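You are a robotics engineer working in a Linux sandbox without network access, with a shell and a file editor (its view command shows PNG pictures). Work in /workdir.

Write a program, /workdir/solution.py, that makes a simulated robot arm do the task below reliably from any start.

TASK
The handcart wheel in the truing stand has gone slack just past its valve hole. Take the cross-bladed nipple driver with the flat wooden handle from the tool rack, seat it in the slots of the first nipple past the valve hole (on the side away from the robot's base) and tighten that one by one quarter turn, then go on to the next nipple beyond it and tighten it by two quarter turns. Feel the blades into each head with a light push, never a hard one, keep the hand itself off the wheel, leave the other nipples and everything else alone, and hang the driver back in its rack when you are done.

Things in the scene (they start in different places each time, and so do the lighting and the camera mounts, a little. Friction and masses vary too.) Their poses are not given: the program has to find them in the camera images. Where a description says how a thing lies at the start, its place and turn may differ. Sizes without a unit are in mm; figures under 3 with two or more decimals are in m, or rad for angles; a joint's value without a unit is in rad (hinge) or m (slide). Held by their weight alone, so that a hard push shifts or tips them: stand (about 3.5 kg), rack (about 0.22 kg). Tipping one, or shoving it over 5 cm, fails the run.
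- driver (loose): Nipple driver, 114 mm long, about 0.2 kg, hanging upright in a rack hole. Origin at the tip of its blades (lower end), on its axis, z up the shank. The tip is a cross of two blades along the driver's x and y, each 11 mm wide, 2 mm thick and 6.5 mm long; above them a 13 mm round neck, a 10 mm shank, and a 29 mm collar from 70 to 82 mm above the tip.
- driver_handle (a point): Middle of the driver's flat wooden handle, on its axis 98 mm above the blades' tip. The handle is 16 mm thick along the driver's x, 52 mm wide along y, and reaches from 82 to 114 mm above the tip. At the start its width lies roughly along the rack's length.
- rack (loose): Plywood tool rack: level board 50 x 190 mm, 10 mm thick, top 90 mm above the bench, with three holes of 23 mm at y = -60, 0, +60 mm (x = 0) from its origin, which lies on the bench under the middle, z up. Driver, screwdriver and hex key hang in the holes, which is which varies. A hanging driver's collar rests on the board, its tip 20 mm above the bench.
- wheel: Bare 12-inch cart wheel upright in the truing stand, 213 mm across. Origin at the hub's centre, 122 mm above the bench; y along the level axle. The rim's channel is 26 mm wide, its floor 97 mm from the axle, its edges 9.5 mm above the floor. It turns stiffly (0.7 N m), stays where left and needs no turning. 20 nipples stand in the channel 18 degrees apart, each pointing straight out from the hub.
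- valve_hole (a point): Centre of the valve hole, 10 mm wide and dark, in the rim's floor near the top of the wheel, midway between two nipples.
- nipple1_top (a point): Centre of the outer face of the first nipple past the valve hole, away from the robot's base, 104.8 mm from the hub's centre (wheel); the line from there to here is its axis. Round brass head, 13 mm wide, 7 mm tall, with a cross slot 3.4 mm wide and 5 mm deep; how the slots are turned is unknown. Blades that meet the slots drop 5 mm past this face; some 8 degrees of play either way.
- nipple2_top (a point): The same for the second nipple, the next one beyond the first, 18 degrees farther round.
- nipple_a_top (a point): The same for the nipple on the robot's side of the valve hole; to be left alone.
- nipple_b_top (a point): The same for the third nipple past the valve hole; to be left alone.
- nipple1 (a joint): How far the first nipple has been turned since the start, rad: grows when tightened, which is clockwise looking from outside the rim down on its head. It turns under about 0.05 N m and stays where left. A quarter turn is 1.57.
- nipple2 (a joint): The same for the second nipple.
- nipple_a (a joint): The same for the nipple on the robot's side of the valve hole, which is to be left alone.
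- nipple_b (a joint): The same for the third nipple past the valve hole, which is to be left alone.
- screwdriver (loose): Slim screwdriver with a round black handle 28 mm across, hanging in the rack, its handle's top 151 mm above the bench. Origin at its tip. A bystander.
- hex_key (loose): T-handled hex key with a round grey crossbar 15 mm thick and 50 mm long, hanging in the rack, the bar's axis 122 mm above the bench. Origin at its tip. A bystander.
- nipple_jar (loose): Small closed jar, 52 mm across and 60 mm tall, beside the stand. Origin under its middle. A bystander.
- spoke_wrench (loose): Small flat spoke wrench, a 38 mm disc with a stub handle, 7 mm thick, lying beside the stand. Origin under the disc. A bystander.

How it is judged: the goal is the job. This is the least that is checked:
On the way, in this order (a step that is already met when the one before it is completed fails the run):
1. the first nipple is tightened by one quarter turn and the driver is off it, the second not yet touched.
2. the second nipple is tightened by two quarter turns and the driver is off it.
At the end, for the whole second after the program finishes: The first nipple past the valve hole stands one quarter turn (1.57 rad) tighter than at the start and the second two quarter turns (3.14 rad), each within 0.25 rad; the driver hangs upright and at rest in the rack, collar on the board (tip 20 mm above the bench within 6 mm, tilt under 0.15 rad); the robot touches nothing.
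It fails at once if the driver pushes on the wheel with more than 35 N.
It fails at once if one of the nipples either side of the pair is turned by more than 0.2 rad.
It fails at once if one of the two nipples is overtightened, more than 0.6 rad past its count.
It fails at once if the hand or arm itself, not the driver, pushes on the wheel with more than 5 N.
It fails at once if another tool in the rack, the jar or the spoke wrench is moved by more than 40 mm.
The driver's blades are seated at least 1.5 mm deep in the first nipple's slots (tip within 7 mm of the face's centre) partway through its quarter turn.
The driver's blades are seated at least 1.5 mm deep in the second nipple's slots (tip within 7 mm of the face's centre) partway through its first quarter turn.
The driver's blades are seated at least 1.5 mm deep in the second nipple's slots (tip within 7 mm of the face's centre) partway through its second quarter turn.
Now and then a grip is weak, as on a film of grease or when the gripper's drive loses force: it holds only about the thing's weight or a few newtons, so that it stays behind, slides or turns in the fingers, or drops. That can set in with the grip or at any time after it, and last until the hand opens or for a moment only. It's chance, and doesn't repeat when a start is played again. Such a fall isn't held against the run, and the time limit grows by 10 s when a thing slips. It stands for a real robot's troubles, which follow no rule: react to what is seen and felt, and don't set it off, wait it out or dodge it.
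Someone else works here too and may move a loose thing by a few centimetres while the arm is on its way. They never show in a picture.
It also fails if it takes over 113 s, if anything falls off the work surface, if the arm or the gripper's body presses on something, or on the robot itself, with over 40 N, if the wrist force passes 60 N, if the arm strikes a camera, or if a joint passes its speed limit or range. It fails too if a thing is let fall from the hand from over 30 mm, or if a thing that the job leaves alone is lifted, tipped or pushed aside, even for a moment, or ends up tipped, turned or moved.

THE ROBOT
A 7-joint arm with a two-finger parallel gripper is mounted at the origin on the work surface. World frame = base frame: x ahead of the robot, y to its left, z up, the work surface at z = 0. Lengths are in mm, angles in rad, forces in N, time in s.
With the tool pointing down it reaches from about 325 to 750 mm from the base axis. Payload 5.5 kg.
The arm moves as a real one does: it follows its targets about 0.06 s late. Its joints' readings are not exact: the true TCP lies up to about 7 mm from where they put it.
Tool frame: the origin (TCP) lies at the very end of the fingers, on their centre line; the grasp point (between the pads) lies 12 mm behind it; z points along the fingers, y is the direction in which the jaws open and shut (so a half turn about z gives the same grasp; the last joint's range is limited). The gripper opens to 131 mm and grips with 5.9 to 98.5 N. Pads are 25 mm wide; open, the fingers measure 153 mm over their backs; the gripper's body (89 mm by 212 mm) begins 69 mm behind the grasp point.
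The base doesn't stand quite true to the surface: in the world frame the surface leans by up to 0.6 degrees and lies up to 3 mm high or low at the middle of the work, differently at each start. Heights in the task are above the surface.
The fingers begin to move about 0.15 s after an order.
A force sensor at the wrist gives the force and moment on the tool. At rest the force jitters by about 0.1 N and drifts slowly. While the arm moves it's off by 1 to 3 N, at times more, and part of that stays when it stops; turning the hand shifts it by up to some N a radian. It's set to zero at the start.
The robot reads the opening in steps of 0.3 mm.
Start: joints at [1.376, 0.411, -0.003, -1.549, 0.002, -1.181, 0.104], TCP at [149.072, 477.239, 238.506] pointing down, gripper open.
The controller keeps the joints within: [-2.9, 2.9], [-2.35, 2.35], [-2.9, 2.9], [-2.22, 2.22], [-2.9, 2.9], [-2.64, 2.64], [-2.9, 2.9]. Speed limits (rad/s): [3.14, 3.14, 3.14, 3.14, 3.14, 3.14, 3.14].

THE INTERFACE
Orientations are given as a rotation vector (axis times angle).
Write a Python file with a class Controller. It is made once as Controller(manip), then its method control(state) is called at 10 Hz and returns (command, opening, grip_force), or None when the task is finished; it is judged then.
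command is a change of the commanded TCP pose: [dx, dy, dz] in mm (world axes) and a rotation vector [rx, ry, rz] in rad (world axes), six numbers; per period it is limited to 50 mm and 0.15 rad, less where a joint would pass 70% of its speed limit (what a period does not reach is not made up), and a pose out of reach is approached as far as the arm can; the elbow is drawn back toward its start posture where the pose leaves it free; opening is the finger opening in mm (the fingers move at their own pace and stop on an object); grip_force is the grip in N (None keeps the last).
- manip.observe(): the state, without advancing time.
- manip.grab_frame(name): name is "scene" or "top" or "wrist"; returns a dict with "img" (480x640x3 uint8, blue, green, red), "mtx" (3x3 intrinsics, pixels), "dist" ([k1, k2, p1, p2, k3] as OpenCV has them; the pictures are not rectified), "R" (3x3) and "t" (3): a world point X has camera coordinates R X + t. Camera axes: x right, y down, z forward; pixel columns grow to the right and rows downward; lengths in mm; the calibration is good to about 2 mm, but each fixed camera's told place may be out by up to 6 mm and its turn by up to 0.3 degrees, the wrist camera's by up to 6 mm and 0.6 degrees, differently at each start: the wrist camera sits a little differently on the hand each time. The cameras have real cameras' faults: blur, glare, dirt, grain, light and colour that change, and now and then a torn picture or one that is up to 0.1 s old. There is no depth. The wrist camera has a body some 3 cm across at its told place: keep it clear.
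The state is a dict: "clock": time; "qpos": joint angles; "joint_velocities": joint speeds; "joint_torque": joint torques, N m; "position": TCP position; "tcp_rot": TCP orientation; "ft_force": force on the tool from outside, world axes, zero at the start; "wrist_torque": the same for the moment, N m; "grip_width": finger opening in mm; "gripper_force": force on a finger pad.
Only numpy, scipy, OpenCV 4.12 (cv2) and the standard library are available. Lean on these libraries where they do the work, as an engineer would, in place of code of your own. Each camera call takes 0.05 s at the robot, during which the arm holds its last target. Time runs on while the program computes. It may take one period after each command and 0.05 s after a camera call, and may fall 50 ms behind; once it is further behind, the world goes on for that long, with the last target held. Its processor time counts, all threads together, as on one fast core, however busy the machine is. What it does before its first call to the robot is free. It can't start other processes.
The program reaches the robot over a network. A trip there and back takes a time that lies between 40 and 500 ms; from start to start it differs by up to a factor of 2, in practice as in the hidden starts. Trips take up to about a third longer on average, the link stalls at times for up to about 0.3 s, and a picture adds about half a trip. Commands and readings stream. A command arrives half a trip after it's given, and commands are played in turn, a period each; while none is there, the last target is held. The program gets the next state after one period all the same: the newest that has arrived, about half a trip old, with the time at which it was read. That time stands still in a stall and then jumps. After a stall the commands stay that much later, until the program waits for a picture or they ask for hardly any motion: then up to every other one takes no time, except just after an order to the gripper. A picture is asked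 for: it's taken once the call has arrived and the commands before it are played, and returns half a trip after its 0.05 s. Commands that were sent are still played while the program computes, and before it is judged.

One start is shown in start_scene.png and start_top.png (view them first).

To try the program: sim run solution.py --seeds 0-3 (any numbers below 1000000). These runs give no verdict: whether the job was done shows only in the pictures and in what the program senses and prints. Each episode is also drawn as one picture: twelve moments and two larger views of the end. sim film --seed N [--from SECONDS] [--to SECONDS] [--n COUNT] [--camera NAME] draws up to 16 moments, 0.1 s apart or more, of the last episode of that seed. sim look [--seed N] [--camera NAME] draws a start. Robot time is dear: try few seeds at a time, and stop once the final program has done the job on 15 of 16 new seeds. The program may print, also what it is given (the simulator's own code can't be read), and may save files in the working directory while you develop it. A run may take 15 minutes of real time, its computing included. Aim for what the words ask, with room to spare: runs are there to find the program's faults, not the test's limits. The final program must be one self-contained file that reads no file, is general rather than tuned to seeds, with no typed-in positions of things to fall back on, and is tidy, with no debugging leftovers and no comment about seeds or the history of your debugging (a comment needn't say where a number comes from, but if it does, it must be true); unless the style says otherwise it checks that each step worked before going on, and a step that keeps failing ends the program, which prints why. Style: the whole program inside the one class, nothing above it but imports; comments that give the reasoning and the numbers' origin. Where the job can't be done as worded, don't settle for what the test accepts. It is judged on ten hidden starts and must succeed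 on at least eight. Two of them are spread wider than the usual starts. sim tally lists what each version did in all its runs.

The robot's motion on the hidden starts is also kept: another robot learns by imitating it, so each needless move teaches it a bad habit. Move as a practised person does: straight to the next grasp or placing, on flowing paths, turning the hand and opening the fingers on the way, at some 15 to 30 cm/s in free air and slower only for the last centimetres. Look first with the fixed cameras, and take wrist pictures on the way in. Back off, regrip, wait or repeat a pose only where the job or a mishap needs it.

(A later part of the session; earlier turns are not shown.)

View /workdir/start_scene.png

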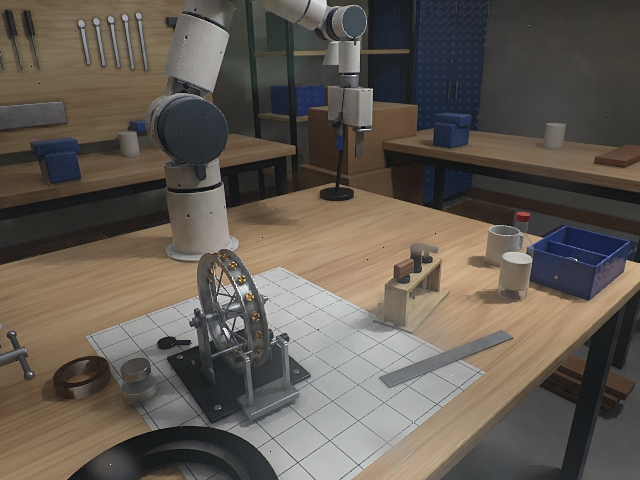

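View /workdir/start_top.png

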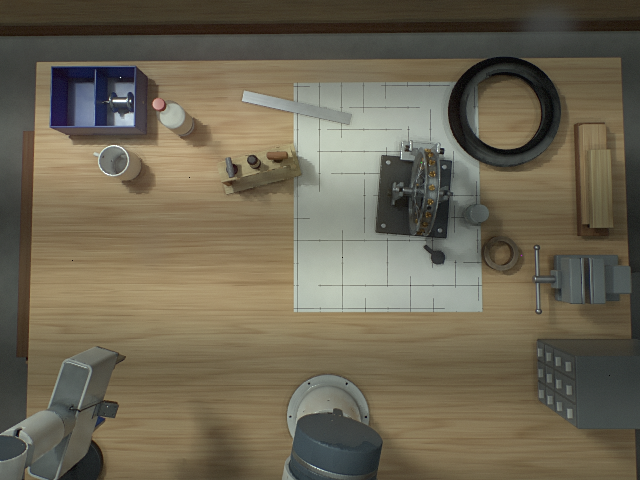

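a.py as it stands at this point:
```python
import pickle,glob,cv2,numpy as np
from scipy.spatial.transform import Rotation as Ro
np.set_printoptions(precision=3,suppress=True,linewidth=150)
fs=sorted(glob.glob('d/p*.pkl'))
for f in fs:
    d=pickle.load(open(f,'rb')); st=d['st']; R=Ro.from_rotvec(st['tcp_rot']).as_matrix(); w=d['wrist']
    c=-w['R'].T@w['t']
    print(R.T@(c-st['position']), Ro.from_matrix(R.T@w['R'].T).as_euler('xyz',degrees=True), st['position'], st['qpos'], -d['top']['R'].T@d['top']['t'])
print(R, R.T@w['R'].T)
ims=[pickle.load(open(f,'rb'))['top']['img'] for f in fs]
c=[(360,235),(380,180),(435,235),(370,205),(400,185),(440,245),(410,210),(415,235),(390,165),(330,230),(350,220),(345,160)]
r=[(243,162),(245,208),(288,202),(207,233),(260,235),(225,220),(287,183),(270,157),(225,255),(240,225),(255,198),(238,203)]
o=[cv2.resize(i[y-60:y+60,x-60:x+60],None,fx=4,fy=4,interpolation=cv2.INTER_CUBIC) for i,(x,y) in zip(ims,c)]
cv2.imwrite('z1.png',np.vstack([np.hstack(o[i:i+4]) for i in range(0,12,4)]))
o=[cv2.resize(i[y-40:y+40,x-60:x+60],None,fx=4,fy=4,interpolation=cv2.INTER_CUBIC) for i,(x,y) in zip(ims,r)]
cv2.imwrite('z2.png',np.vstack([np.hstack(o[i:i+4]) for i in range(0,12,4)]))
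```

```bash
cd /workdir; cat > ex1.py <<'E'
import numpy as np, cv2, pickle
from scipy.spatial.transform import Rotation as Ro
def down(yaw): return Ro.from_euler('z',yaw)*Ro.from_euler('x',np.pi)
class Controller:
    def __init__(s, m):
        s.m=m; s.g=s.run(); s.log=[]; s.pics=[]; s.open=131; s.f=40
    def control(s, st):
        s.st=st
        try: c=next(s.g)
        except StopIteration:
            pickle.dump((s.log,s.pics),open('/workdir/d/ex1.pkl','wb')); return None
        s.log.append((st,s.P.copy(),s.R.as_rotvec()))
        return c,s.open,s.f
    def go(s,P,R,T):
        P0,R0=s.P.copy(),s.R; rv=(R*R0.inv()).as_rotvec(); n=int(T*10)
        for i in range(1,n+1):
            u=i/n; u=u*u*(3-2*u)
            p=P0+u*(np.array(P)-P0); r=Ro.from_rotvec(u*rv)*R0
            c=np.r_[p-s.P,(r*s.R.inv()).as_rotvec()]; s.P,s.R=p,r
            yield c
    def wait(s,n):
        for i in range(n): yield np.zeros(6)
    def pic(s,n='wrist'):
        f=s.m.grab_frame(n); s.pics.append((n,f,s.m.observe(),len(s.log))); return f
    def bp(s,f,u,v,z):
        d=f['R'].T@np.linalg.inv(f['mtx'])@[u,v,1]; c=-f['R'].T@f['t']; return c+d*(z-c[2])/d[2]
    def run(s):
        s.P=s.st['position'].copy(); s.R=Ro.from_rotvec(s.st['tcp_rot'])
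        f=s.pic('top')
        h=s.bp(f,183+121/4-.4,122+150/4-.4,132); n1=s.bp(f,300+253/4-.4,175+294/4-.4,225); print(h,n1)
        yaw=np.radians(90-8); s.open=60
        yield from s.go(h+[0,0,110],down(yaw),2.5); yield from s.wait(8); s.pic()
        yield from s.go(h+[0,0,40],down(yaw),1); yield from s.wait(8); s.pic()
        yield from s.go([h[0],h[1],108],down(yaw),1); yield from s.wait(8); s.pic()
        s.open=0; yield from s.wait(15); s.pic()
        yield from s.go([h[0],h[1],230],down(yaw),1.5); yield from s.wait(8); s.pic()
        yield from s.go([h[0],h[1],370],down(yaw),1.0)
        yield from s.go([n1[0],n1[1],370],down(yaw),2); yield from s.wait(8); s.pic()
        yield from s.go([n1[0],n1[1],335],down(yaw),1); yield from s.wait(8); s.pic()
        for k in range(1,5):
            yield from s.go([n1[0],n1[1],335],down(yaw-k*np.pi/4),1); yield from s.wait(8); s.pic()
        for ax in range(3):
            for sg in (1,-1):
                for i in range(20):
                    c=np.zeros(6); c[ax]=.25*sg; s.P=s.P+c[:3]; yield c
                    if i%5==4 and ax==0 or i==19: yield from s.wait(5); s.pic()
E
sim run ex1.py --seeds 0; cat > a.py <<'E'
import pickle,glob,cv2,numpy as np
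from scipy.spatial.transform import Rotation as Ro
np.set_printoptions(precision=2,suppress=True,linewidth=190)
log,pics=pickle.load(open('d/ex1.pkl','rb'))
ims=[p[1]['img'] for p in pics[1:10]]
cv2.imwrite('z1.png',np.vstack([np.hstack(ims[i:i+3]) for i in range(0,9,3)]))
for i,(st,P,R) in enumerate(log):
    if i%2==0 or i>290: print(i,'%.2f'%st['clock'],P,st['position']-P,np.degrees((Ro.from_rotvec(st['tcp_rot'])*Ro.from_rotvec(R).inv()).as_rotvec()),st['ft_force'],st['wrist_torque'],'%.1f %.1f'%(st['grip_width'],st['gripper_force']))
E
python3 a.py > o.txt; head -150 o.txt
```

View /workdir/z1.png

```text
seed 0: ran (50.25 s)
  peaks (forces smoothed over 0.04 s; joint_speed as a share of its limit): {'wrist_N': 4.57, 'joint_speed': 0.75}
  printed:
    [668.8830298  265.31686457 132.        ] [451.57582262 -82.22479854 225.        ]
seed 0 drawn, picture: /workdir/pics/film_13_0.png
1 run
0 0.00 [150.45 476.55 238.27] [-2.43  0.99 -0.02] [-0.    0.   -0.04] [0. 0. 0.] [-0.   -0.   -0.01] 131.0 0.0
2 0.39 [168.72 469.1  238.4 ] [-20.63   8.49  -0.06] [ 0.01 -0.   -0.37] [ 0.04 -0.08  0.01] [-0.01 -0.01 -0.  ] 131.0 0.0
4 0.60 [202.19 455.47 238.64] [-46.07  19.58   0.06] [ 0.05 -0.01 -0.42] [-1.63  0.27 -0.19] [ 0.02  0.07 -0.  ] 114.8 0.0
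6 0.80 [247.66 436.94 238.97] [-61.87  26.06   0.48] [ 0.02 -0.18 -0.96] [-1.03  0.42 -0.8 ] [ 0.02  0.02 -0.03] 69.2 0.0
8 1.00 [301.93 414.83 239.36] [-75.75  32.57   2.7 ] [ 0.39 -0.3  -1.24] [-0.01  0.22 -1.07] [-0.01  0.03  0.01] 60.2 0.0
10 1.19 [361.8  390.44 239.79] [-87.09  37.54   3.62] [ 0.48 -0.39 -1.48] [ 0.19 -0.19 -0.31] [-0.02  0.03 -0.01] 59.9 0.0
12 1.40 [424.07 365.06 240.24] [-91.61  38.6    3.78] [ 0.43 -0.44 -1.74] [-1.08  3.29 -0.83] [ 0.1   0.11 -0.01] 59.9 0.0
14 1.59 [485.54 340.02 240.68] [-93.86  38.05   3.66] [ 0.44 -0.36 -2.17] [-0.86  1.73  0.67] [ 0.04  0.02 -0.  ] 59.9 0.0
16 1.79 [543.01 316.6  241.09] [-88.93  35.47   3.63] [ 0.34 -0.41 -2.1 ] [-1.68  0.8  -0.81] [ 0.01 -0.    0.01] 59.9 0.0
18 2.00 [593.28 296.12 241.46] [-76.79  29.93   3.48] [ 0.25 -0.41 -1.88] [ 0.25 -0.26  0.37] [-0.01 -0.    0.01] 59.9 0.0
20 2.20 [633.15 279.88 241.74] [-62.34  23.56   3.28] [ 0.17 -0.4  -1.61] [-1.48 -0.67  0.25] [0.   0.01 0.01] 59.9 0.0
22 2.40 [659.42 269.17 241.93] [-43.    15.34   3.  ] [ 0.1  -0.38 -1.24] [ 0.3  -0.15 -0.99] [ 0.01 -0.02 -0.  ] 59.9 0.0
24 2.59 [668.88 265.32 242.  ] [-19.89   5.75   2.57] [ 0.06 -0.35 -0.81] [-0.54 -0.29  0.24] [-0.01 -0.05 -0.01] 59.9 0.0
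26 2.80 [668.88 265.32 242.  ] [-0.17 -2.14  1.71] [ 0.05 -0.3  -0.45] [ 1.39  0.07 -0.42] [ 0.   -0.07  0.  ] 59.9 0.0
28 3.00 [668.88 265.32 242.  ] [ 1.92 -0.7   1.29] [ 0.08 -0.24 -0.1 ] [-0.31 -0.38  0.41] [ 0.03 -0.   -0.  ] 59.9 0.0
30 3.20 [668.88 265.32 242.  ] [ 1.79  0.02 -0.02] [ 0.05 -0.15  0.01] [-0.14 -0.34  0.13] [-0.01  0.01 -0.  ] 59.9 0.0
32 3.40 [668.88 265.32 242.  ] [ 0.64 -0.47 -2.15] [-0.06  0.1  -0.01] [-0.21 -0.13 -0.31] [-0.02  0.02  0.  ] 59.9 0.0
34 3.90 [668.88 265.32 234.72] [ 0.68 -0.48  7.42] [-0.02 -0.03 -0.03] [-0.04 -0.1  -0.48] [ 0. -0. -0.] 59.9 0.0
36 4.10 [668.88 265.32 217.36] [ 1.11 -0.23 22.65] [ 0.   -0.11 -0.04] [-0.11 -0.29  0.37] [ 0.01  0.03 -0.01] 59.9 0.0
38 4.30 [668.88 265.32 196.64] [ 0.97  1.86 29.7 ] [ 0.06 -0.13  0.2 ] [0.02 0.1  0.47] [ 0.05  0.02 -0.  ] 59.9 0.0
40 4.49 [668.88 265.32 179.28] [ 1.88  0.14 32.49] [ 0.07 -0.33  0.01] [0.26 0.67 0.34] [-0.02 -0.03  0.  ] 59.9 0.0
42 4.70 [668.88 265.32 172.  ] [ 1.77  0.12 19.68] [ 0.09 -0.35 -0.01] [-0.35 -1.01  0.27] [-0.01 -0.   -0.01] 59.9 0.0
44 4.90 [668.88 265.32 172.  ] [ 0.81 -0.03  2.99] [ 0.01 -0.09 -0.01] [ 0.34 -0.22 -0.29] [0.   0.   0.01] 59.9 0.0
46 5.10 [668.88 265.32 172.  ] [ 1.19 -0.58  0.43] [ 0.02 -0.11 -0.09] [-0.38  0.1  -0.3 ] [0.01 0.02 0.  ] 59.9 0.0
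48 5.30 [668.88 265.32 172.  ] [ 0.96 -1.41 -0.03] [-0.02 -0.04 -0.17] [-0.02 -0.06 -0.26] [-0.01  0.01 -0.  ] 59.9 0.0
50 5.49 [668.88 265.32 172.  ] [ 0.87 -1.72 -0.4 ] [-0.04 -0.01 -0.19] [-0.03 -0.32  0.26] [-0.   -0.   -0.01] 59.9 0.0
52 5.97 [668.88 265.32 165.34] [ 0.76 -0.5   5.59] [-0.02  0.   -0.06] [-0.11 -0.11  0.12] [-0.    0.01 -0.  ] 59.9 0.0
54 6.17 [668.88 265.32 149.47] [ 0.88 -0.1  20.25] [ 0.01 -0.05 -0.03] [-0.56 -0.21  0.58] [-0.01  0.03 -0.  ] 59.9 0.0
56 6.38 [668.88 265.32 130.53] [ 1.78  2.73 32.13] [ 0.25 -0.38  0.18] [0.11 0.32 0.24] [ 0.04  0.02 -0.02] 59.9 0.0
58 6.58 [668.88 265.32 114.66] [ 1.89 -0.57 28.  ] [-0.01 -0.25  0.01] [-1.05 -0.87 -0.18] [-0.04  0.02  0.  ] 59.9 0.0
60 6.78 [668.88 265.32 108.  ] [ 1.55 -1.47 14.89] [-0.02 -0.1  -0.1 ] [-0.3  -0.57 -0.42] [-0.01  0.01 -0.02] 59.9 0.0
62 6.97 [668.88 265.32 108.  ] [ 1.5  -1.96  2.18] [-0.01 -0.06 -0.16] [ 0.06 -0.08 -0.02] [ 0.01 -0.01 -0.  ] 59.9 0.0
64 7.17 [668.88 265.32 108.  ] [ 1.56 -1.37  0.21] [ 0.   -0.1  -0.13] [-0.32  0.32  0.2 ] [ 0. -0. -0.] 59.9 0.0
66 7.38 [668.88 265.32 108.  ] [ 1.25 -0.64  0.18] [ 0.   -0.1  -0.07] [ 0.28  0.08 -0.08] [ 0.01 -0.    0.01] 59.9 0.0
68 7.58 [668.88 265.32 108.  ] [ 1.19 -0.56  0.15] [ 0.   -0.1  -0.07] [ 0.05  0.11 -0.09] [0.01 0.01 0.01] 59.9 0.0
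70 8.04 [668.88 265.32 108.  ] [ 0.87 -0.66 -0.11] [-0.02 -0.06 -0.07] [-0.1   0.22 -0.17] [ 0.   -0.01 -0.01] 59.9 0.0
72 8.24 [668.88 265.32 108.  ] [ 0.88 -0.65 -0.11] [-0.02 -0.06 -0.07] [0.01 0.15 0.07] [0.   0.01 0.01] 59.6 0.0
74 8.43 [668.88 265.32 108.  ] [ 0.87 -0.66 -0.11] [-0.02 -0.06 -0.07] [-0.05 -0.03 -0.06] [-0.01  0.01  0.  ] 23.0 0.0
76 8.62 [668.88 265.32 108.  ] [ 0.85 -0.69 -0.17] [-0.02 -0.06 -0.09] [ 0.07 -0.25 -1.3 ] [-0.03  0.01  0.02] 16.0 40.0
78 8.85 [668.88 265.32 108.  ] [ 0.86 -0.68 -0.18] [-0.02 -0.06 -0.09] [ 0.01 -0.05 -0.79] [-0.03  0.02 -0.01] 16.0 40.0
80 9.04 [668.88 265.32 108.  ] [ 0.72  0.13 -0.18] [ 0.04 -0.05 -0.05] [-0.1  -0.49  0.51] [-0.13 -0.03  0.  ] 16.0 40.0
82 9.25 [668.88 265.32 108.  ] [ 0.71  0.15 -0.2 ] [ 0.02 -0.05 -0.01] [-0.45  0.29  1.98] [ 0.06  0.07 -0.01] 16.0 40.0
84 9.45 [668.88 265.32 109.55] [ 0.71  0.16 -1.75] [ 0.01 -0.06 -0.03] [-0.17 -0.08  1.91] [-0.02  0.02 -0.02] 16.0 40.0
86 9.93 [668.88 265.32 120.69] [  0.71   0.15 -12.89] [-0.   -0.06 -0.01] [-0.58  0.09  2.28] [0.03 0.07 0.  ] 16.0 40.0
88 10.14 [668.88 265.32 139.63] [ -1.93   0.26 -29.49] [-0.08  0.24  0.08] [-0.61  0.6  -3.8 ] [-0.02  0.1  -0.01] 16.0 40.0
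90 10.33 [668.88 265.32 162.91] [  0.49  -0.37 -35.58] [-0.04 -0.05 -0.08] [ 0.67 -0.43 -2.95] [-0.01 -0.03 -0.01] 16.0 40.0
92 10.54 [668.88 265.32 187.06] [  0.89  -0.25 -36.95] [ 0.   -0.09 -0.09] [ 1.09 -0.56 -1.81] [0.01 0.01 0.01] 16.0 40.0
94 10.74 [668.88 265.32 208.6 ] [  1.13  -0.3  -34.16] [ 0.01 -0.12 -0.07] [ 0.47 -1.08 -1.64] [0.   0.01 0.  ] 16.0 40.0
96 10.94 [668.88 265.32 224.07] [  1.18  -0.28 -26.24] [ 0.02 -0.12 -0.05] [ 0.35 -0.69 -2.58] [0.01 0.01 0.01] 16.0 40.0
98 11.14 [668.88 265.32 230.  ] [  1.2   -0.24 -13.05] [ 0.02 -0.12 -0.05] [-1.22 -0.04 -1.73] [-0.    0.02 -0.01] 16.0 40.0
100 11.34 [668.88 265.32 230.  ] [ 1.19 -0.19 -1.63] [ 0.03 -0.12 -0.04] [-0.43  0.08 -2.13] [ 0.01  0.02 -0.  ] 16.0 40.0
102 11.53 [668.88 265.32 230.  ] [ 1.12 -0.19  0.2 ] [ 0.02 -0.09 -0.01] [-0.19  0.07 -2.2 ] [ 0.02 -0.    0.  ] 16.0 40.0
104 11.73 [668.88 265.32 230.  ] [ 1.58 -0.27  0.77] [ 0.05 -0.16  0.01] [ 0.2  -0.11 -2.24] [-0.    0.01 -0.  ] 16.0 40.0
106 11.93 [668.88 265.32 230.  ] [ 1.95 -0.12  1.31] [ 0.09 -0.22 -0.03] [ 0.37 -0.02 -2.14] [ 0.01 -0.02 -0.  ] 16.0 40.0
108 12.40 [668.88 265.32 244.56] [  0.9   -0.42 -14.18] [-0.   -0.07 -0.04] [-0.24  0.2  -2.16] [0.02 0.01 0.  ] 16.0 40.0
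110 12.62 [668.88 265.32 279.28] [ -0.83  -0.65 -47.75] [-0.17  0.2   0.07] [-0.51  0.32 -4.13] [ 0.03  0.04 -0.01] 16.0 40.0
112 12.82 [668.88 265.32 320.72] [  0.48  -1.07 -60.85] [-0.11 -0.02 -0.2 ] [-0.49  0.11 -3.96] [ 0.03  0.03 -0.01] 16.0 40.0
114 13.03 [668.88 265.32 355.44] [  3.47  -5.18 -47.9 ] [-0.09 -0.78 -0.53] [ 0.6  -2.64 -1.24] [-0.1   0.02  0.01] 16.0 40.0
116 13.22 [668.88 265.32 370.  ] [  0.55   3.77 -42.33] [0.22 0.14 0.08] [-0.27  1.6  -5.23] [0.23 0.02 0.01] 16.0 40.0
118 13.43 [662.8  255.59 370.  ] [  8.09   6.71 -18.34] [ 0.08  0.15 -0.41] [ 0.02  1.49 -2.25] [0.05 0.06 0.01] 16.0 40.0
120 13.62 [646.28 229.17 370.  ] [ 22.08  36.   -15.75] [0.5  0.41 0.09] [-1.28  2.64 -4.47] [0.29 0.05 0.  ] 16.0 40.0
122 13.82 [621.94 190.25 370.  ] [ 35.93  54.32 -14.05] [-0.07  0.1   0.03] [-1.25  0.11 -1.91] [ 0.09 -0.01 -0.01] 16.0 40.0
124 14.03 [592.39 142.98 370.  ] [ 45.    68.79 -12.95] [-0.13  0.01  0.01] [-1.55 -0.3  -2.04] [ 0.06 -0.01 -0.  ] 16.0 40.0
126 14.22 [560.23  91.55 370.  ] [ 51.4   79.46 -12.51] [-0.19 -0.05  0.16] [ 1.02  2.1  -3.2 ] [ 0.19 -0.03 -0.01] 16.0 40.0
128 14.42 [528.07  40.11 370.  ] [ 53.74  82.9  -11.81] [-0.33 -0.08  0.18] [ 0.85 -0.16 -2.75] [ 0.04 -0.02 -0.  ] 16.0 40.0
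130 14.62 [498.51  -7.16 370.  ] [ 49.42  76.2  -11.43] [-0.42 -0.1   0.24] [-0.39 -0.59 -2.42] [ 0.04  0.   -0.01] 16.0 40.0
132 14.82 [474.18 -46.08 370.  ] [ 43.69  66.89 -11.22] [-0.48 -0.1   0.26] [-0.83  0.94 -0.9 ] [ 0.01 -0.   -0.  ] 16.0 40.0
134 15.03 [457.66 -72.49 370.  ] [ 31.29  46.97 -11.15] [-0.53 -0.07  0.25] [-0.87 -1.04 -3.29] [ 0.01  0.03 -0.01] 16.0 40.0
136 15.22 [451.58 -82.22 370.  ] [ 16.8   23.67 -11.15] [-0.56 -0.04  0.22] [ 0.31 -0.1  -2.69] [-0.    0.01  0.  ] 16.0 40.0
138 15.43 [451.58 -82.22 370.  ] [  3.67   2.94 -12.06] [-0.43  0.    0.16] [ 0.74  0.56 -1.94] [0.06 0.01 0.01] 16.0 40.0
140 15.62 [451.58 -82.22 370.  ] [ -0.92  -1.59 -13.42] [-0.32  0.14 -0.04] [ 1.03  0.23 -1.58] [ 0.03 -0.01  0.01] 16.0 40.0
142 15.82 [451.58 -82.22 370.  ] [ -0.45  -0.27 -16.05] [-0.16  0.4   0.1 ] [ 0.15  0.06 -2.1 ] [ 0.02 -0.01  0.  ] 16.0 40.0
144 16.02 [451.58 -82.22 370.  ] [  0.3   -0.19 -16.39] [-0.11  0.38  0.09] [-0.22  0.14 -2.19] [ 0.02 -0.   -0.01] 16.0 40.0
146 16.48 [451.58 -82.22 366.36] [  0.8   -0.26 -12.85] [-0.09  0.34  0.07] [-0.26  0.36 -2.22] [ 0.02 -0.01  0.  ] 16.0 40.0
148 16.70 [451.58 -82.22 357.68] [ 0.08 -0.13 -4.79] [-0.08  0.43  0.1 ] [-0.53  0.71 -2.14] [ 0.04 -0.    0.  ] 16.0 40.0
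150 16.88 [451.58 -82.22 347.32] [ 2.46 -0.57  1.84] [-0.11  0.11  0.05] [ 1.2  -0.23 -1.18] [-0.   -0.08  0.01] 16.0 40.0
152 17.09 [451.58 -82.22 338.64] [ 0.93 -0.24 -1.17] [-0.08  0.34  0.07] [ 0.17 -0.19 -1.41] [ 0.01  0.01 -0.  ] 16.0 40.0
154 17.29 [451.58 -82.22 335.  ] [ 0.54 -0.24 -7.93] [-0.09  0.39  0.08] [-0.43 -0.06 -2.26] [ 0.01 -0.    0.  ] 16.0 40.0
156 17.50 [451.58 -82.22 335.  ] [  0.38  -0.24 -15.23] [-0.09  0.41  0.08] [-0.13  0.04 -2.48] [-0.01 -0.01  0.01] 16.0 40.0
158 17.70 [451.58 -82.22 335.  ] [ -0.5   -0.21 -17.12] [-0.08  0.5   0.08] [-0.63 -0.05 -2.36] [-0.    0.01  0.01] 16.0 40.0
160 17.90 [451.58 -82.22 335.  ] [ -1.01  -0.2  -17.57] [-0.08  0.56  0.08] [-0.06  0.5  -2.27] [ 0.01 -0.01 -0.01] 16.0 40.0
162 18.08 [451.58 -82.22 335.  ] [  0.13  -0.25 -16.79] [-0.09  0.42  0.07] [ 0.07  0.19 -2.22] [ 0.02 -0.    0.01] 16.0 40.0
164 18.58 [451.58 -82.22 335.  ] [  0.75  -0.29 -16.49] [-0.08  0.34  4.75] [-0.08 -0.07 -2.03] [ 0.02 -0.    0.01] 16.0 40.0
166 18.78 [451.58 -82.22 335.  ] [  0.79  -0.22 -16.27] [-0.03  0.33 14.33] [-0.19  0.3  -1.5 ] [0.03 0.01 0.  ] 16.0 40.0
168 18.98 [451.58 -82.22 335.  ] [  0.72  -0.31 -16.35] [ 0.04  0.35 19.2 ] [ 0.21 -0.36 -2.66] [ 0.01 -0.    0.01] 16.0 40.0
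170 19.18 [451.58 -82.22 335.  ] [  0.74  -0.22 -16.41] [ 0.13  0.34 17.69] [-0.87 -0.26 -1.2 ] [-0.   -0.01 -0.  ] 16.0 40.0
172 19.38 [451.58 -82.22 335.  ] [  0.76  -0.17 -16.46] [0.19 0.32 9.8 ] [ 0.18 -0.55 -2.84] [-0.01 -0.03 -0.01] 16.0 40.0
174 19.58 [451.58 -82.22 335.  ] [  0.75  -0.15 -16.52] [0.21 0.31 1.72] [ 1.   -0.04 -2.39] [ 0.02 -0.05 -0.  ] 16.0 40.0
176 19.77 [451.58 -82.22 335.  ] [  0.58  -0.19 -16.49] [0.21 0.33 0.15] [ 0.45 -0.26 -1.99] [-0.02 -0.02 -0.  ] 16.0 40.0
178 19.98 [451.58 -82.22 335.  ] [  0.49  -0.15 -16.51] [0.22 0.34 0.11] [ 0.43 -0.27 -2.08] [-0.01 -0.03 -0.01] 16.0 40.0
180 20.17 [451.58 -82.22 335.  ] [  0.46  -0.13 -16.51] [0.22 0.35 0.1 ] [ 0.51 -0.12 -1.98] [ 0.   -0.03 -0.01] 16.0 40.0
182 20.66 [451.58 -82.22 335.  ] [  0.27  -0.57 -16.46] [0.22 0.34 4.72] [ 0.6  -0.28 -2.3 ] [-0.03 -0.04 -0.01] 16.0 40.0
184 20.86 [451.58 -82.22 335.  ] [  0.53  -0.28 -15.95] [ 0.27  0.24 14.21] [ 0.69 -0.64 -1.75] [-0.01 -0.02 -0.01] 16.0 40.0
186 21.06 [451.58 -82.22 335.  ] [  0.55  -0.31 -16.01] [ 0.32  0.19 19.06] [ 0.51 -1.15 -2.34] [-0.02 -0.03  0.  ] 16.0 40.0
188 21.24 [451.58 -82.22 335.  ] [  0.5   -0.24 -16.06] [ 0.36  0.13 18.66] [ 1.96 -0.71 -1.76] [-0.03 -0.02 -0.  ] 16.0 40.0
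190 21.45 [451.58 -82.22 335.  ] [  0.3   -0.15 -16.12] [ 0.39  0.11 10.34] [ 0.66 -1.06 -2.11] [-0.06 -0.04 -0.01] 16.0 40.0
192 21.64 [451.58 -82.22 335.  ] [  0.09  -0.12 -16.15] [0.4  0.12 2.09] [ 0.93 -0.21 -2.3 ] [-0.07 -0.04 -0.03] 16.0 40.0
194 21.86 [451.58 -82.22 335.  ] [  0.02  -0.11 -16.18] [0.4  0.13 0.02] [ 1.04 -0.94 -2.09] [-0.06 -0.04 -0.01] 16.0 40.0
196 22.06 [451.58 -82.22 335.  ] [  1.01   0.84 -16.66] [0.53 0.14 0.01] [ 0.88 -0.66 -2.11] [-0.04 -0.04 -0.02] 16.0 40.0
198 22.15 [451.58 -82.22 335.  ] [  0.91   0.77 -17.24] [0.52 0.22 0.04] [ 0.72 -0.63 -2.52] [-0.05 -0.04  0.  ] 16.0 40.0
200 22.87 [451.58 -82.22 335.  ] [  0.43  -0.23 -16.4 ] [0.41 0.07 4.75] [ 1.19 -0.6  -2.21] [-0.05 -0.03 -0.01] 16.0 40.0
202 23.07 [451.58 -82.22 335.  ] [  0.51  -0.27 -16.39] [ 0.41  0.03 14.47] [ 0.03 -1.01 -1.18] [-0.07 -0.03  0.  ] 16.0 40.0
204 23.27 [451.58 -82.22 335.  ] [ -0.43  -1.18 -15.77] [ 0.23 -0.01 19.75] [ 0.21 -1.66 -1.51] [-0.11 -0.02 -0.02] 16.0 40.0
206 23.46 [451.58 -82.22 335.  ] [ -1.31  -1.41 -14.94] [ 0.21 -0.17 18.82] [ 0.68 -1.65 -1.92] [-0.07 -0.03 -0.01] 16.0 40.0
208 23.67 [451.58 -82.22 335.  ] [ -1.37  -1.3  -15.13] [ 0.21 -0.21 10.28] [-1.4  -1.04 -2.63] [-0.09 -0.03 -0.02] 16.0 40.0
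210 23.85 [451.58 -82.22 335.  ] [ -1.39  -1.27 -15.2 ] [ 0.2  -0.24  2.26] [ 1.02 -1.01 -1.8 ] [-0.1  -0.02 -0.03] 16.0 40.0
212 24.05 [451.58 -82.22 335.  ] [ -1.18  -1.   -15.23] [ 0.24 -0.27  0.15] [ 0.24 -1.04 -2.63] [-0.04  0.   -0.01] 16.0 40.0
214 24.06 [451.58 -82.22 335.  ] [ -1.14  -0.99 -15.21] [ 0.24 -0.27  0.14] [ 0.31 -1.2  -2.75] [-0.06  0.01 -0.01] 16.0 40.0
216 24.47 [451.58 -82.22 335.  ] [  0.66   0.17 -16.05] [ 0.42 -0.29  0.02] [ 0.08 -2.09 -1.88] [-0.13  0.03 -0.02] 16.0 40.0
218 25.07 [451.58 -82.22 335.  ] [  0.57  -0.23 -16.71] [ 0.35 -0.19  4.74] [ 0.67 -1.67 -2.12] [-0.1  -0.02 -0.01] 16.0 40.0
220 25.27 [451.58 -82.22 335.  ] [  0.47  -0.23 -16.55] [ 0.33 -0.26 14.8 ] [ 0.51 -2.28 -2.25] [-0.11  0.    0.01] 16.0 40.0
222 25.48 [451.58 -82.22 335.  ] [  0.26  -0.05 -16.21] [ 0.22 -0.32 20.22] [ 0.98 -0.62 -2.54] [-0.02 -0.03 -0.  ] 16.0 40.0
224 25.68 [451.58 -82.22 335.  ] [ -1.28  -1.39 -15.03] [ 0.03 -0.4  19.38] [-0.63 -1.48 -1.95] [-0.08  0.02 -0.02] 16.0 40.0
226 25.88 [451.58 -82.22 335.  ] [ -1.29  -1.25 -15.21] [-0.01 -0.41 10.75] [ 0.05 -1.76 -1.97] [-0.1   0.04 -0.01] 16.0 40.0
228 26.08 [451.58 -82.22 335.  ] [ -1.3   -1.22 -15.3 ] [-0.04 -0.42  2.04] [-0.56 -2.26 -1.27] [-0.1   0.02 -0.02] 16.0 40.0
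230 26.27 [451.58 -82.22 335.  ] [ -1.15  -1.22 -15.3 ] [-0.03 -0.44  0.11] [-0.22 -1.58 -2.27] [-0.06  0.03 -0.  ] 16.0 40.0
232 26.48 [451.58 -82.22 335.  ] [  0.81   0.7  -16.26] [ 0.2  -0.45  0.06] [-0.01 -1.86 -1.83] [-0.11  0.04 -0.02] 16.0 40.0
234 26.67 [451.58 -82.22 335.  ] [  1.71   0.01 -17.08] [ 0.11 -0.37  0.06] [-0.02 -1.63 -1.76] [-0.12  0.03 -0.03] 16.0 40.0
236 27.30 [452.08 -82.22 335.  ] [ -0.01  -0.22 -16.48] [ 0.1  -0.39  0.07] [-0.01 -1.96 -2.38] [-0.1   0.03 -0.03] 16.0 40.0
238 27.50 [452.58 -82.22 335.  ] [ -0.46  -0.48 -16.39] [ 0.06 -0.38  0.06] [-0.08 -1.79 -1.88] [-0.13  0.05 -0.03] 16.0 40.0
240 27.69 [452.83 -82.22 335.  ] [ -0.12  -0.27 -16.34] [ 0.08 -0.4   0.07] [-0.09 -1.85 -2.39] [-0.12  0.04 -0.  ] 16.0 40.0
242 27.88 [452.83 -82.22 335.  ] [  0.37  -0.32 -16.38] [ 0.09 -0.4   0.07] [-0.25 -1.9  -2.37] [-0.11  0.03 -0.02] 16.0 40.0
244 28.09 [452.83 -82.22 335.  ] [  0.34  -0.31 -16.39] [ 0.09 -0.39  0.07] [-0.22 -1.78 -2.33] [-0.09  0.03 -0.  ] 16.0 40.0
246 28.42 [453.33 -82.22 335.  ] [ -0.08  -0.29 -16.38] [ 0.09 -0.4   0.07] [-0.54 -1.71 -1.86] [-0.1   0.05 -0.02] 16.0 40.0
248 28.78 [453.83 -82.22 335.  ] [ -0.56  -0.28 -16.36] [ 0.09 -0.4   0.07] [-0.23 -1.83 -2.09] [-0.11  0.03 -0.02] 16.0 40.0
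250 28.98 [454.08 -82.22 335.  ] [ -0.32  -0.22 -16.54] [ 0.08 -0.39  0.08] [-0.08 -1.46 -2.17] [-0.09  0.04 -0.01] 16.0 40.0
252 29.18 [454.08 -82.22 335.  ] [  0.21  -0.33 -16.37] [ 0.08 -0.42  0.07] [-0.08 -2.13 -2.06] [-0.1   0.04 -0.01] 16.0 40.0
254 29.38 [454.08 -82.22 335.  ] [  0.56  -0.32 -16.43] [ 0.09 -0.41  0.07] [-0.15 -2.08 -2.28] [-0.09  0.06 -0.03] 16.0 40.0
256 29.98 [454.58 -82.22 335.  ] [ -0.07  -0.28 -16.38] [ 0.09 -0.4   0.07] [-0.17 -1.66 -2.17] [-0.11  0.03 -0.03] 16.0 40.0
258 30.15 [455.08 -82.22 335.  ] [ -0.39  -0.31 -16.41] [ 0.09 -0.4   0.05] [-0.49 -2.09 -1.91] [-0.11  0.03 -0.02] 16.0 40.0
260 30.38 [455.33 -82.22 335.  ] [  0.12  -0.29 -16.42] [ 0.09 -0.42  0.07] [ 0.07 -1.69 -2.46] [-0.09  0.03 -0.01] 16.0 40.0
262 30.56 [455.33 -82.22 335.  ] [  0.42  -0.38 -16.22] [ 0.08 -0.45  0.06] [-0.34 -2.05 -2.03] [-0.11  0.04 -0.02] 16.0 40.0
264 30.78 [455.33 -82.22 335.  ] [  0.48  -0.3  -16.52] [ 0.09 -0.41  0.07] [-0.15 -1.53 -2.04] [-0.09  0.05 -0.01] 16.0 40.0
266 31.32 [455.83 -82.22 335.  ] [  0.03  -0.29 -16.39] [ 0.09 -0.41  0.07] [-0.16 -1.81 -2.12] [-0.1   0.03 -0.02] 16.0 40.0
268 31.52 [456.33 -82.22 335.  ] [ -0.28  -0.28 -16.43] [ 0.09 -0.42  0.06] [-0.1  -1.87 -2.06] [-0.1   0.03 -0.03] 16.0 40.0
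270 31.71 [456.58 -82.22 335.  ] [ -0.34  -0.26 -16.58] [ 0.09 -0.37  0.07] [-0.37 -1.78 -2.22] [-0.1   0.03 -0.02] 16.0 40.0
272 31.82 [456.58 -82.22 335.  ] [ -0.16  -0.29 -16.61] [ 0.09 -0.36  0.07] [ 0.11 -1.8  -1.91] [-0.11  0.04 -0.03] 16.0 40.0
274 32.12 [456.58 -82.22 335.  ] [  0.21  -0.27 -16.75] [ 0.09 -0.34  0.07] [-0.24 -1.69 -2.07] [-0.1   0.01 -0.01] 16.0 40.0
276 32.71 [456.08 -82.22 335.  ] [  0.99  -0.3  -16.24] [ 0.09 -0.41  0.07] [-0.12 -1.8  -2.23] [-0.11  0.04 -0.02] 16.0 40.0
278 32.91 [455.58 -82.22 335.  ] [  1.01  -0.27 -16.54] [ 0.1  -0.36  0.07] [-0.17 -2.01 -2.37] [-0.09  0.05 -0.02] 16.0 40.0
280 33.11 [455.33 -82.22 335.  ] [  0.64  -0.32 -16.32] [ 0.08 -0.36  0.08] [-0.18 -1.76 -1.88] [-0.13  0.04 -0.03] 16.0 40.0
282 33.31 [455.33 -82.22 335.  ] [ -0.05  -0.26 -16.38] [ 0.09 -0.32  0.08] [-0.06 -1.63 -2.14] [-0.09  0.05 -0.01] 16.0 40.0
284 33.49 [455.33 -82.22 335.  ] [ -0.09  -0.24 -16.39] [ 0.09 -0.32  0.08] [-0.08 -1.65 -1.99] [-0.11  0.03 -0.02] 16.0 40.0
286 33.98 [454.83 -82.22 335.  ] [  0.81  -0.28 -16.39] [ 0.09 -0.38  0.07] [-0.06 -1.75 -1.99] [-0.11  0.03 -0.01] 16.0 40.0
288 34.18 [454.33 -82.22 335.  ] [  1.01  -0.28 -16.54] [ 0.1  -0.37  0.05] [-0.44 -1.85 -2.44] [-0.11  0.05 -0.03] 16.0 40.0
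290 34.38 [454.08 -82.22 335.  ] [  0.91  -0.38 -16.32] [ 0.07 -0.4   0.08] [-0.09 -2.13 -1.89] [-0.12  0.02 -0.01] 16.0 40.0
291 34.48 [454.08 -82.22 335.  ] [  0.65  -0.35 -16.35] [ 0.08 -0.4   0.08] [-0.03 -1.77 -2.11] [-0.09  0.03 -0.01] 16.0 40.0
292 34.58 [454.08 -82.22 335.  ] [  0.38  -0.29 -16.38] [ 0.09 -0.39  0.06] [-0.14 -2.1  -2.3 ] [-0.09  0.04 -0.01] 16.0 40.0
293 34.67 [454.08 -82.22 335.  ] [  0.38  -0.23 -16.37] [ 0.1  -0.4   0.07] [ 0.09 -1.8  -1.85] [-0.1   0.03 -0.01] 16.0 40.0
294 34.77 [454.08 -82.22 335.  ] [  0.4   -0.14 -16.42] [ 0.11 -0.39  0.08] [ 0.2  -1.64 -1.87] [-0.09  0.03 -0.02] 16.0 40.0
```

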